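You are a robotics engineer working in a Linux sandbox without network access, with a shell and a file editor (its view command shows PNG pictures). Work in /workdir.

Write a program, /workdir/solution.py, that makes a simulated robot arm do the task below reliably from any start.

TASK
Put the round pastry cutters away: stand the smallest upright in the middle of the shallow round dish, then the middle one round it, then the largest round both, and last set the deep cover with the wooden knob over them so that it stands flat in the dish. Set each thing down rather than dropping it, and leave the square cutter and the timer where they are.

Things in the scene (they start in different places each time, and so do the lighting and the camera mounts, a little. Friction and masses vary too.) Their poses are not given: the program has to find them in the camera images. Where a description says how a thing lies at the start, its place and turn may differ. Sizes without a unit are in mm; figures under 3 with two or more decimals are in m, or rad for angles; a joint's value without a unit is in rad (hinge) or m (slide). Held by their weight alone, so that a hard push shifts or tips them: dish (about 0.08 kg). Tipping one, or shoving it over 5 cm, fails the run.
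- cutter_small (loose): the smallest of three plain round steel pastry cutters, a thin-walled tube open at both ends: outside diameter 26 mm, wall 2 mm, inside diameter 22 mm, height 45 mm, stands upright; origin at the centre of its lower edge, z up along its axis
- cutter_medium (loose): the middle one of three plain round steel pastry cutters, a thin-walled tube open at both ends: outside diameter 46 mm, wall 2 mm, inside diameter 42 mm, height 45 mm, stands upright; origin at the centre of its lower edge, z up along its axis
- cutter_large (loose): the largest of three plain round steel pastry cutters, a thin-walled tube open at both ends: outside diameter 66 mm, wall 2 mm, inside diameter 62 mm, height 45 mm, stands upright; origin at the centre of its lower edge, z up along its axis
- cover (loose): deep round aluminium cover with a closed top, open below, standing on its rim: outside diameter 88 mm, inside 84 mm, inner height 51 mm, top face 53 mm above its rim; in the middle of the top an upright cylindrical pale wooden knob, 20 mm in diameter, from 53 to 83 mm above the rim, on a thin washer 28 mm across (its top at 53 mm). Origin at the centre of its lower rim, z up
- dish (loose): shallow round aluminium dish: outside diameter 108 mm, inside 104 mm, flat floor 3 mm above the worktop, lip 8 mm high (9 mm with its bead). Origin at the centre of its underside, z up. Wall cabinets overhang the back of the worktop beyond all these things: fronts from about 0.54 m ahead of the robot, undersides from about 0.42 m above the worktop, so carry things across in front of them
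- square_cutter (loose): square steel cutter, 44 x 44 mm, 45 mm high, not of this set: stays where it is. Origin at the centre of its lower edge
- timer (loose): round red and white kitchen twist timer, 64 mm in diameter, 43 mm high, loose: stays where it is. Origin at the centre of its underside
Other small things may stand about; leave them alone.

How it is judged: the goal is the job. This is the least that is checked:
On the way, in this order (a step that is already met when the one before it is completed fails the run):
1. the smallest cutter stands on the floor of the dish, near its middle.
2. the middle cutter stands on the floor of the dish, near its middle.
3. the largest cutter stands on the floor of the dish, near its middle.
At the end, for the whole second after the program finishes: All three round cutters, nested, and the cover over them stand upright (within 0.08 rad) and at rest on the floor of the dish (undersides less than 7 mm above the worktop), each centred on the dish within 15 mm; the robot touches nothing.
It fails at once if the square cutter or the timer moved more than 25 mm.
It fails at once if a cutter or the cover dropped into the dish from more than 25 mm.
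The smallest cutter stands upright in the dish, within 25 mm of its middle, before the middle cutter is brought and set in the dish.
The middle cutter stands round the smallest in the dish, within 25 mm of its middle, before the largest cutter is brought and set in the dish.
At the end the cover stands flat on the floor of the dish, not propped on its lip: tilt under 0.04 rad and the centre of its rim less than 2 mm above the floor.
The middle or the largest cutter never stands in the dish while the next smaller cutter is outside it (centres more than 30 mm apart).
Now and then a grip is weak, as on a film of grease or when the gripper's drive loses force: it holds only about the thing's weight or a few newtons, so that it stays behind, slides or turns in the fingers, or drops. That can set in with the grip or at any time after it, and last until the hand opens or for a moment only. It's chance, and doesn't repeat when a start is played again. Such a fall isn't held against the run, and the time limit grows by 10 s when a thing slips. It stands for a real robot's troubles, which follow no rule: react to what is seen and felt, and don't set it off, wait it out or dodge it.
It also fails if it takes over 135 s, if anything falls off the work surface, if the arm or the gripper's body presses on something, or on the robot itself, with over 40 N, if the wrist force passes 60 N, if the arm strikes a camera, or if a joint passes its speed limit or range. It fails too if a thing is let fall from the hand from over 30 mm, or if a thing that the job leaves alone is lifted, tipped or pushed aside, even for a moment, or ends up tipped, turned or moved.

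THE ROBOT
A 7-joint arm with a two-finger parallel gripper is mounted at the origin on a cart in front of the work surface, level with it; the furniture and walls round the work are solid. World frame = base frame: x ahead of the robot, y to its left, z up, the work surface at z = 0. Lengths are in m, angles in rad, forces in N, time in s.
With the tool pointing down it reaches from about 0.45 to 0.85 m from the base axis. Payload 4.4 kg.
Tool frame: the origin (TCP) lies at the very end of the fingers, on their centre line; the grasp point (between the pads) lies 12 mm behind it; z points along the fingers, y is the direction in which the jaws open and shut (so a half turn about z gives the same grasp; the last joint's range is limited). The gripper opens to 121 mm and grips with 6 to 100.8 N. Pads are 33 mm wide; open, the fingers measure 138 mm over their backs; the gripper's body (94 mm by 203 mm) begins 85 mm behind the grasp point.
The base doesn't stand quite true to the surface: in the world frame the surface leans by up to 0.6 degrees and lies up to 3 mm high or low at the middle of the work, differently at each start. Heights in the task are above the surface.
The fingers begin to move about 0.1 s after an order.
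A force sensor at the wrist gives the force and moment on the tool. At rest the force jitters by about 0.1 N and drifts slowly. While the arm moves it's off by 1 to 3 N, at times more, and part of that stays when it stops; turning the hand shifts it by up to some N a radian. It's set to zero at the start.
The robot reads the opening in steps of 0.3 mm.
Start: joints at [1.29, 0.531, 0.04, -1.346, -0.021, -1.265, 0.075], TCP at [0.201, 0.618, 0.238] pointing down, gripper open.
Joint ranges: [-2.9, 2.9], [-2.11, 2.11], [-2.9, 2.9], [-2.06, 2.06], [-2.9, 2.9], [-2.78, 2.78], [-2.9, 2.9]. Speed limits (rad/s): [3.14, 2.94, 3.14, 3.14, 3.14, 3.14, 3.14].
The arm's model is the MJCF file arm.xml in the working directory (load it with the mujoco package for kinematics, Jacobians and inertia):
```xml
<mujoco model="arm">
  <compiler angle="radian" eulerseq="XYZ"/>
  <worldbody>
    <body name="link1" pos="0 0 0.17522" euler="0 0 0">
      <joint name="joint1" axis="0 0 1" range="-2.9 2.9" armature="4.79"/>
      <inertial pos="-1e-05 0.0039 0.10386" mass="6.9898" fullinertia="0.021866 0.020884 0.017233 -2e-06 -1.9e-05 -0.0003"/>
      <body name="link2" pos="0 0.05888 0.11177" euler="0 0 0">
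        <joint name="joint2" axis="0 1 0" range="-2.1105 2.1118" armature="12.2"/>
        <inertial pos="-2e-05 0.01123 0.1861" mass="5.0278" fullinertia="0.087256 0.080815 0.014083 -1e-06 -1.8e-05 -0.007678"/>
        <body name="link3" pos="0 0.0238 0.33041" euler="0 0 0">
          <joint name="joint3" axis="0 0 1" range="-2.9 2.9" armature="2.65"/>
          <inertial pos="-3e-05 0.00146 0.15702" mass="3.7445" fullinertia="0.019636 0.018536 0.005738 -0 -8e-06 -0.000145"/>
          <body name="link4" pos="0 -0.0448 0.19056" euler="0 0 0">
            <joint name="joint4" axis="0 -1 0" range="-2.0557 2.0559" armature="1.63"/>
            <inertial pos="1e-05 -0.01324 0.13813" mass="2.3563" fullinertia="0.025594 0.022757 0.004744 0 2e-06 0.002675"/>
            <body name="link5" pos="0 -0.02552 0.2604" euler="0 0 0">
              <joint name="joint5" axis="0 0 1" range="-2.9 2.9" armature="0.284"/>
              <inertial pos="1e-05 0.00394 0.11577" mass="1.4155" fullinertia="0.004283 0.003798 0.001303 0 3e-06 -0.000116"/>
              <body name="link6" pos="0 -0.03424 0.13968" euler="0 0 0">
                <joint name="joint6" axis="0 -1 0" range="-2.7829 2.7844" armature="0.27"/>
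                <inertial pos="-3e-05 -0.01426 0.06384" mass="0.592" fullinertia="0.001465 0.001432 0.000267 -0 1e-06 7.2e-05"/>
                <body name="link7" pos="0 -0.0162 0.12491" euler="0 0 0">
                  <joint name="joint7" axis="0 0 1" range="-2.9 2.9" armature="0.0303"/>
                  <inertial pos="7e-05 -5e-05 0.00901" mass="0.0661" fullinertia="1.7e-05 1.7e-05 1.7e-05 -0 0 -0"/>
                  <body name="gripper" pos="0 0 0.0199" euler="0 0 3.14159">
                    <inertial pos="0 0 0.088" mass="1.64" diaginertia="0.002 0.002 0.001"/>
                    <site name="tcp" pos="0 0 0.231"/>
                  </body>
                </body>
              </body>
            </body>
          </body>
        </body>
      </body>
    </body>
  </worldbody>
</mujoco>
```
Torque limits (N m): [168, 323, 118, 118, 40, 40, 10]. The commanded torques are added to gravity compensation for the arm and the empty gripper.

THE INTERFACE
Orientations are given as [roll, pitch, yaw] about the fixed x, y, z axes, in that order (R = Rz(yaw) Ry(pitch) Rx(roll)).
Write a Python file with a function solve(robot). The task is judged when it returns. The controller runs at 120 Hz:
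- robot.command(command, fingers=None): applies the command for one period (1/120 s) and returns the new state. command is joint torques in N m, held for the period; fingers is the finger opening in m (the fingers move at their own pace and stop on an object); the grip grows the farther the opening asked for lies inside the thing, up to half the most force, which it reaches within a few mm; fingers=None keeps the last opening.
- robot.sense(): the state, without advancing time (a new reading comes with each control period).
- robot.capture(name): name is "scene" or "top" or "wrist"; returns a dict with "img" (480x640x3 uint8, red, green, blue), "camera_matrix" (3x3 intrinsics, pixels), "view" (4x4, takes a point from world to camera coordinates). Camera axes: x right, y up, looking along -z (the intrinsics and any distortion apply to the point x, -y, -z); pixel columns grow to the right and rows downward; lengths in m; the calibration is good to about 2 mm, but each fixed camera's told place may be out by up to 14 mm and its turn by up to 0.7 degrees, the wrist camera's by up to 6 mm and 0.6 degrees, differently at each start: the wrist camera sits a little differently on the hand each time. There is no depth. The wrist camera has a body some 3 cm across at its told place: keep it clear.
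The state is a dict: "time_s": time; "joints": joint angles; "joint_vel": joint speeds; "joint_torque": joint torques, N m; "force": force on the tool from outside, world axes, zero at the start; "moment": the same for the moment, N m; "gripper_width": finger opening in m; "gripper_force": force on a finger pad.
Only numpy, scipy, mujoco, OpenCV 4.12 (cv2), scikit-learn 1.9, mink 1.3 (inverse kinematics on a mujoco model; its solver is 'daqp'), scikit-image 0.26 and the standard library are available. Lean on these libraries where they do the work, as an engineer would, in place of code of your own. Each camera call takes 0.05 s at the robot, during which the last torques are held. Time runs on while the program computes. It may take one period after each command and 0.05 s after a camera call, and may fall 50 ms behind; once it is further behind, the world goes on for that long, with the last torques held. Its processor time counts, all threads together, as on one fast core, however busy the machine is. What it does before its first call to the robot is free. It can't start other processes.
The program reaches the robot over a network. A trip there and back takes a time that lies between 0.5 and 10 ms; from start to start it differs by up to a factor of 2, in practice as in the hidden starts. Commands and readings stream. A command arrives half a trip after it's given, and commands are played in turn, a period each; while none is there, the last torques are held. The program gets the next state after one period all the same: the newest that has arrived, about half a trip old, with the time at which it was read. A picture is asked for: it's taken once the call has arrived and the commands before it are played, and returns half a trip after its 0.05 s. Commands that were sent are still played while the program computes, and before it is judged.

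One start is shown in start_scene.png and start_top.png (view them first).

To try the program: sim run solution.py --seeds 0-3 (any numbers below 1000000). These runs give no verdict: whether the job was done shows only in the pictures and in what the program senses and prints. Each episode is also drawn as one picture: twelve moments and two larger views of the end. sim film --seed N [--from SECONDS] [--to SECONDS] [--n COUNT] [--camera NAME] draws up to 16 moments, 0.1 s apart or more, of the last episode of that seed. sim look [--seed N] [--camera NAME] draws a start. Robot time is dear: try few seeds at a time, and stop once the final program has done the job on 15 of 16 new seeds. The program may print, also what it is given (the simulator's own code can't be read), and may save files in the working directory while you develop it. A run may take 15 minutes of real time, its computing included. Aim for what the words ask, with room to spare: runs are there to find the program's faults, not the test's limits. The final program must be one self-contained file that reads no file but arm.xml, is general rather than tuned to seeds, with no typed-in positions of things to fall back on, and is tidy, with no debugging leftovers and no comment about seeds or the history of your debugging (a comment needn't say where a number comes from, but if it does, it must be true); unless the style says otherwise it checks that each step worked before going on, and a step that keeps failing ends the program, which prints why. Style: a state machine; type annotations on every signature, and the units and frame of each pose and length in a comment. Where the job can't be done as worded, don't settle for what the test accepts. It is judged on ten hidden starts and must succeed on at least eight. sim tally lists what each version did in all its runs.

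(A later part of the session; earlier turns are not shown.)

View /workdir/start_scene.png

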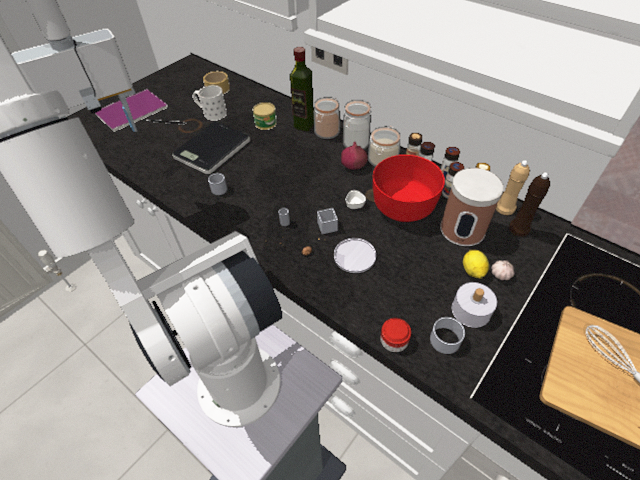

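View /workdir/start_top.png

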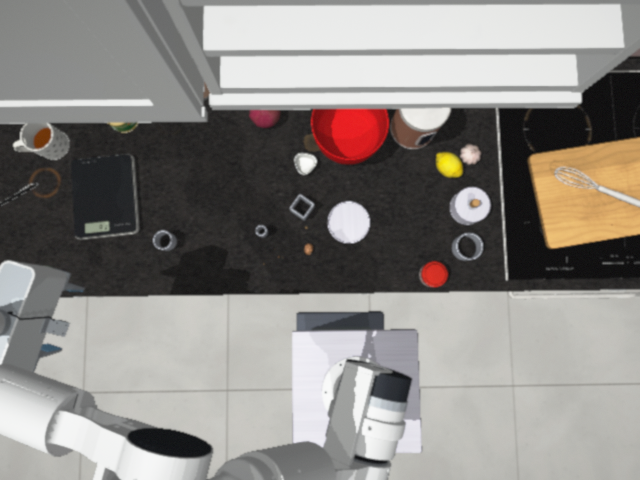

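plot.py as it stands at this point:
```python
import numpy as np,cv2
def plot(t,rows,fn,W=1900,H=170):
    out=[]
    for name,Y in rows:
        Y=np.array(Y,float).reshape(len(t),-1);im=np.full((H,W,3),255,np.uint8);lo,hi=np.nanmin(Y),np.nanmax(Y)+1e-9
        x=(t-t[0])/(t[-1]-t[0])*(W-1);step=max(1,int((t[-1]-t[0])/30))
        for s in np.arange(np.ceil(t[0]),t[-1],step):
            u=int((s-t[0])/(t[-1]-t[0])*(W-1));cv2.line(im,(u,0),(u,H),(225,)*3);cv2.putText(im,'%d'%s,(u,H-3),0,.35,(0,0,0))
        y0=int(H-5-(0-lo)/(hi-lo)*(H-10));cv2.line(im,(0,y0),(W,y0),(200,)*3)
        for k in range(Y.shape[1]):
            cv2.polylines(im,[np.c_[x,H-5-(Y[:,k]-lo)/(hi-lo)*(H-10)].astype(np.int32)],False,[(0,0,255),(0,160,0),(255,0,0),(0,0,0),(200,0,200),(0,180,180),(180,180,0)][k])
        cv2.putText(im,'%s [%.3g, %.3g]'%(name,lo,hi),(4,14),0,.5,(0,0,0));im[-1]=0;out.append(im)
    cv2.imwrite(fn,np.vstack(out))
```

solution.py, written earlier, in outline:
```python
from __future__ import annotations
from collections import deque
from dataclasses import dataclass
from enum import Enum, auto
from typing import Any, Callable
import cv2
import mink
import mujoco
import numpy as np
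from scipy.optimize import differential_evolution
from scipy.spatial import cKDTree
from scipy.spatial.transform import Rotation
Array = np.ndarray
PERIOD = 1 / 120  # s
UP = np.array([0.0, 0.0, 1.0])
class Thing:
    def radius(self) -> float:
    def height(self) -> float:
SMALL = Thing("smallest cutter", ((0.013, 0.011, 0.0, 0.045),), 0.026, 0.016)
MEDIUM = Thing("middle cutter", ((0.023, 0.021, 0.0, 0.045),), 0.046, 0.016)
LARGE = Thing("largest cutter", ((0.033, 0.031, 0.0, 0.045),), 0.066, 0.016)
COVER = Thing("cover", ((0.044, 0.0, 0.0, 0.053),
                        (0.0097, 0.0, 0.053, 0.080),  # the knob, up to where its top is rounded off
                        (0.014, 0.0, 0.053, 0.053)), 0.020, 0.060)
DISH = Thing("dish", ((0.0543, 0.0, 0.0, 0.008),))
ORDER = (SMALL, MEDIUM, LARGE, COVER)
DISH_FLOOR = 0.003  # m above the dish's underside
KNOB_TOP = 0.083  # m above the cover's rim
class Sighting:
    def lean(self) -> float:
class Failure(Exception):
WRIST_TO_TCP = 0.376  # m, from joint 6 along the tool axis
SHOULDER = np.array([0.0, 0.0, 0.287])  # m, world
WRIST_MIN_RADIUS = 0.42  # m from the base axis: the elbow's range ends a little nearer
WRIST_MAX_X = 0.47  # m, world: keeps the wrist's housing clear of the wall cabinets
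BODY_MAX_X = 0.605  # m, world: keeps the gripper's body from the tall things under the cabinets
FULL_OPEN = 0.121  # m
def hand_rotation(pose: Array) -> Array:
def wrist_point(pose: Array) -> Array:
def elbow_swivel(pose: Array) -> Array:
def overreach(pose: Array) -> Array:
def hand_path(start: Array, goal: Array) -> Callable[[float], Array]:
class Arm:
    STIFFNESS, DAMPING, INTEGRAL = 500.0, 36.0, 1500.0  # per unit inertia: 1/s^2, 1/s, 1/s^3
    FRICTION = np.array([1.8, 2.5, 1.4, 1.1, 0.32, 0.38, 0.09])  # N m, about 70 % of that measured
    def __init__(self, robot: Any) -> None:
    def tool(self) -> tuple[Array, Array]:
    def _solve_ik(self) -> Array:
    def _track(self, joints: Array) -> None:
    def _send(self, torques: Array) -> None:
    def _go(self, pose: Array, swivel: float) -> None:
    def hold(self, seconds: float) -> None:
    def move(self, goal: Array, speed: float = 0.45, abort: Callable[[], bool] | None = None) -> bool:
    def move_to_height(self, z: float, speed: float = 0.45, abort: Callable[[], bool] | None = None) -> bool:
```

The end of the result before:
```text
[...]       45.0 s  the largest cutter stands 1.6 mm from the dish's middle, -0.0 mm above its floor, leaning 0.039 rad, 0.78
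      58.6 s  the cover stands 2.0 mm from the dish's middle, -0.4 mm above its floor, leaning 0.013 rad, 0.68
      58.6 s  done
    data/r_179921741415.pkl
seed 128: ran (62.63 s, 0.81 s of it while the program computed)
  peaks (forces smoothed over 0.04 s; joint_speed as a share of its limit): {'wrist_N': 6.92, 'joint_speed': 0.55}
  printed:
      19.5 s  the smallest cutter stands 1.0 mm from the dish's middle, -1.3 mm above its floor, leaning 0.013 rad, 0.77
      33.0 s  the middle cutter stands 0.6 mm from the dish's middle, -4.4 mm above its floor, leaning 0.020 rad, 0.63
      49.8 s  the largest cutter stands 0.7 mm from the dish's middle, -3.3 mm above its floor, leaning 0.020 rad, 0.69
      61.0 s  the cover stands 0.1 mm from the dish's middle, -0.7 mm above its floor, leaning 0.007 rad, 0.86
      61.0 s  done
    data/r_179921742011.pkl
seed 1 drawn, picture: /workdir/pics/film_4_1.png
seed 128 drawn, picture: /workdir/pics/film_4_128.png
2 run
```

View /workdir/pics/film_4_128.png

```bash
cd /workdir; cat > rv.py <<'E'
import sys,pickle,glob,numpy as np,mujoco,cv2
from plot import plot
import solution as S
np.set_printoptions(precision=1,suppress=True,linewidth=200)
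fn=sys.argv[1];t0,t1=(float(sys.argv[2]),float(sys.argv[3])) if len(sys.argv)>2 else (0,999)
log,caps=pickle.load(open(fn,'rb'))
log=[l for l in log if t0<=l['time_s']<=t1];caps=[c for c in caps if t0<=c['st']['time_s']<=t1]
L={k:np.array([l[k] for l in log]) for k in log[0]}
m=mujoco.MjModel.from_xml_path('arm.xml');D=mujoco.MjData(m)
def fk(q):D.qpos[:]=q;mujoco.mj_kinematics(m,D);return D.site_xpos[0].copy(),D.site_xmat[0].reshape(3,3).copy()
P=np.array([fk(q)[0] for q in L['joints']])
plot(L['time_s'],[('xy',P[:,:2]),('z',P[:,2]),('q',L['joints']),('qd',L['joint_vel']),('F',L['force']),('w',np.c_[L['gripper_width'],L['f']]),('gf',L['gripper_force'])],'m.png',H=150)
o=[]
for c in caps:
    p,R=fk(c['st']['joints'])
    print('%.1f'%c['st']['time_s'],c['name'],p*1e3,*['| %s %s ax%s %.2f'%(n[:4],a*1e3,b[:2]*100,s) for n,a,b,s in c['fits']])
    im=c['img'][:,:,::-1].copy();im=im[90:372,160:490].copy() if c['name']=='wrist' else cv2.resize(im,(330,282),interpolation=cv2.INTER_AREA)
    cv2.putText(im,'%.1f'%c['st']['time_s'],(4,14),0,.5,(0,255,255));o.append(im)
while len(o)%6:o.append(o[0]*0)
cv2.imwrite('m2.png',np.vstack([np.hstack(o[i:i+6]) for i in range(0,len(o),6)]))
E
python rv.py data/r_179921742011.pkl; python rv.py data/r_179921741415.pkl
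```

View /workdir/m.png

View /workdir/m2.png

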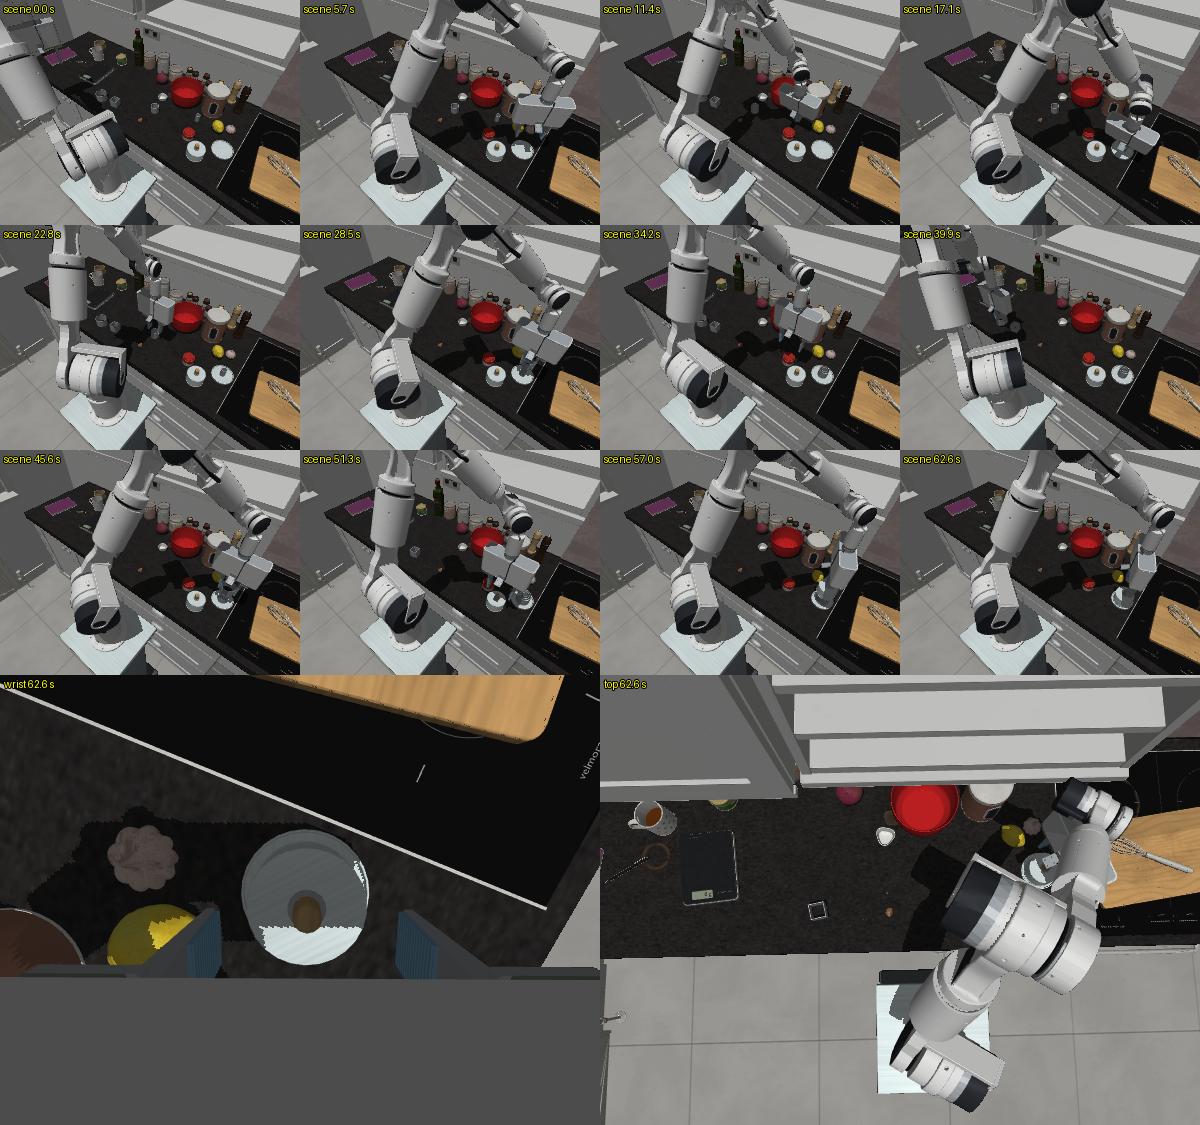

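```text
0.2 top [201.  617.5 238. ]
5.0 wrist [ 472.1 -324.1  114.9] | dish [ 472.5 -324.6   -4.5] ax[0. 0.] 0.95
7.2 wrist [ 472.  -323.8  115. ] | dish [ 471.5 -331.6   -4.3] ax[0. 0.] 0.96
8.7 wrist [ 540.  -133.5  115.1] | smal [ 561.  -132.5   -6. ] ax[0. 0.] 0.81
12.4 wrist [ 561.7 -132.9   25.2] | smal [ 561.4 -133.4    6.8] ax[0.1 0.2] 0.86
15.0 wrist [ 468.6 -327.4  126.9] | smal [ 468.2 -328.   106.6] ax[-0.6  0. ] 0.88 | dish [ 468.9 -327.2   -5.5] ax[0. 0.] 0.80
19.5 wrist [ 469.4 -327.3  115. ] | dish [ 468.8 -327.2   -4.6] ax[0. 0.] 0.78 | smal [ 469.8 -327.3   -1.2] ax[0. 0.] 0.76 | smal [ 469.6 -326.8   -2.8] ax[ 0.1 -1.3] 0.77
21.6 wrist [466.2  96.3 114.8] | midd [469.   98.5  -4.8] ax[0. 0.] 0.88
25.2 wrist [469.6  98.6  23.3] | midd [469.5  98.2   8.8] ax[ 0.2 -0. ] 0.79
28.8 wrist [ 469.2 -327.2   88. ] | midd [ 468.9 -327.6   73.9] ax[0.9 0.1] 0.73 | dish [ 468.4 -327.7   -4.8] ax[0. 0.] 0.77
33.0 wrist [ 468.8 -327.3  115. ] | dish [ 468.3 -327.6   -4.3] ax[0. 0.] 0.96 | midd [ 468.6 -327.4   -5.5] ax[0. 0.] 0.61 | midd [ 467.8 -327.2   -6. ] ax[ 2.  -0.4] 0.63
36.5 wrist [344.6 424.3 115. ] | larg [350.1 425.6  -2.4] ax[0. 0.] 0.86
40.0 wrist [350.2 425.7  25.4] | larg [349.4 425.3   9.3] ax[ 0.6 -0.1] 0.84
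45.8 wrist [ 468.9 -327.5   89.5] | larg [ 468.2 -327.9   73.4] ax[0.6 0.1] 0.75 | dish [ 468.4 -327.8   -4.4] ax[0. 0.] 0.90
49.8 wrist [ 468.7 -327.5  115. ] | dish [ 468.4 -327.5   -4.2] ax[0. 0.] 0.94 | larg [ 468.  -327.8   -5.6] ax[0. 0.] 0.67 | larg [ 467.6 -327.4   -4.8] ax[ 1.6 -1.1] 0.69
51.1 wrist [ 362.6 -235.9  115.1] | cove [ 363.9 -231.8   -3. ] ax[0. 0.] 0.80
54.3 wrist [ 364.7 -232.4   69.1] | cove [ 365.2 -232.7    8.1] ax[-1.3  0.2] 0.82
56.8 wrist [ 468.2 -327.8  134.5] | cove [ 467.4 -326.9   73.1] ax[ 0.4 -0.9] 0.83
61.0 wrist [ 468.2 -327.9  115. ] | dish [ 468.4 -327.7   -3.6] ax[0. 0.] 0.69 | cove [ 468.  -327.8   -2.2] ax[0. 0.] 0.85 | cove [ 468.5 -327.9   -2.2] ax[-0.7  0. ] 0.86
0.2 top [201.  617.5 238. ]
2.5 wrist [420.1 394.1 115.2] | dish [424.1 379.6  -1.6] ax[0. 0.] 0.96
4.6 wrist [419.9 393.9 115. ] | dish [432.6 383.4  -2.3] ax[0. 0.] 0.96
7.5 wrist [ 488.5 -247.   115. ] | smal [ 489.  -249.1   -3.8] ax[0. 0.] 0.87
11.2 wrist [ 489.2 -249.2   25. ] | smal [ 488.8 -249.6    8.7] ax[1.4 0.1] 0.90
16.4 wrist [430.5 377.1 127.2] | smal [430.2 376.7 110.9] ax[ 0.7 -0.1] 0.87 | dish [430.6 376.8  -1. ] ax[0. 0.] 0.85
20.8 wrist [430.7 376.7 114.9] | dish [430.6 377.1  -1.5] ax[0. 0.] 0.96 | smal [430.4 376.9  -3.4] ax[0. 0.] 0.69 | smal [429.3 377.   -3.9] ax[ 3.1 -0.4] 0.77
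22.6 wrist [442.7 494.8 115. ] | midd [441.2 497.2  -2.8] ax[0. 0.] 0.89
26.2 wrist [441.2 497.3  24.8] | midd [440.6 497.7   8. ] ax[ 0.5 -1.4] 0.87
28.1 wrist [430.  376.8  92.8] | midd [429.6 376.7  76.3] ax[-0.1  0.4] 0.81 | dish [430.1 377.1  -2.4] ax[0. 0.] 0.78
32.4 wrist [429.8 376.8 114.9] | dish [430.2 377.1  -2.6] ax[0. 0.] 0.96 | midd [429.7 377.1   0.8] ax[0. 0.] 0.79 | midd [429.1 378.    0.9] ax[ 1.6 -2.4] 0.82
34.2 wrist [422.7  31.1 115.1] | larg [423.3  30.7  -1.9] ax[0. 0.] 0.90
37.8 wrist [422.9  31.   26.2] | larg [422.   30.6   9.9] ax[ 2.2 -0.1] 0.89
40.9 wrist [430.3 377.6  92.4] | larg [429.6 377.1  75.8] ax[ 0.4 -0.1] 0.81 | dish [430.7 376.8  -1. ] ax[0. 0.] 0.91
45.0 wrist [430.6 377.1 114.9] | dish [430.7 377.1  -1.1] ax[0. 0.] 0.96 | larg [430.3 377.2   0.6] ax[0. 0.] 0.73 | larg [429.1 377.3   1. ] ax[ 3.9 -0.5] 0.78
47.3 wrist [ 478.6 -103.   115. ] | cove [ 481.1 -104.4   -1.8] ax[0. 0.] 0.87
50.5 wrist [ 481.4 -104.4   70.6] | cove [ 481.9 -104.8    9.2] ax[-0.7  0. ] 0.79
54.5 wrist [430.1 377.2 137.5] | cove [428.8 376.9  77.1] ax[ 2.5 -0.1] 0.74
58.6 wrist [429.7 377.  114.9] | dish [430.7 376.9  -1. ] ax[0. 0.] 0.68 | cove [429.2 376.9   0.4] ax[0. 0.] 0.65 | cove [428.7 376.9   0.6] ax[1.3 0.2] 0.68
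```

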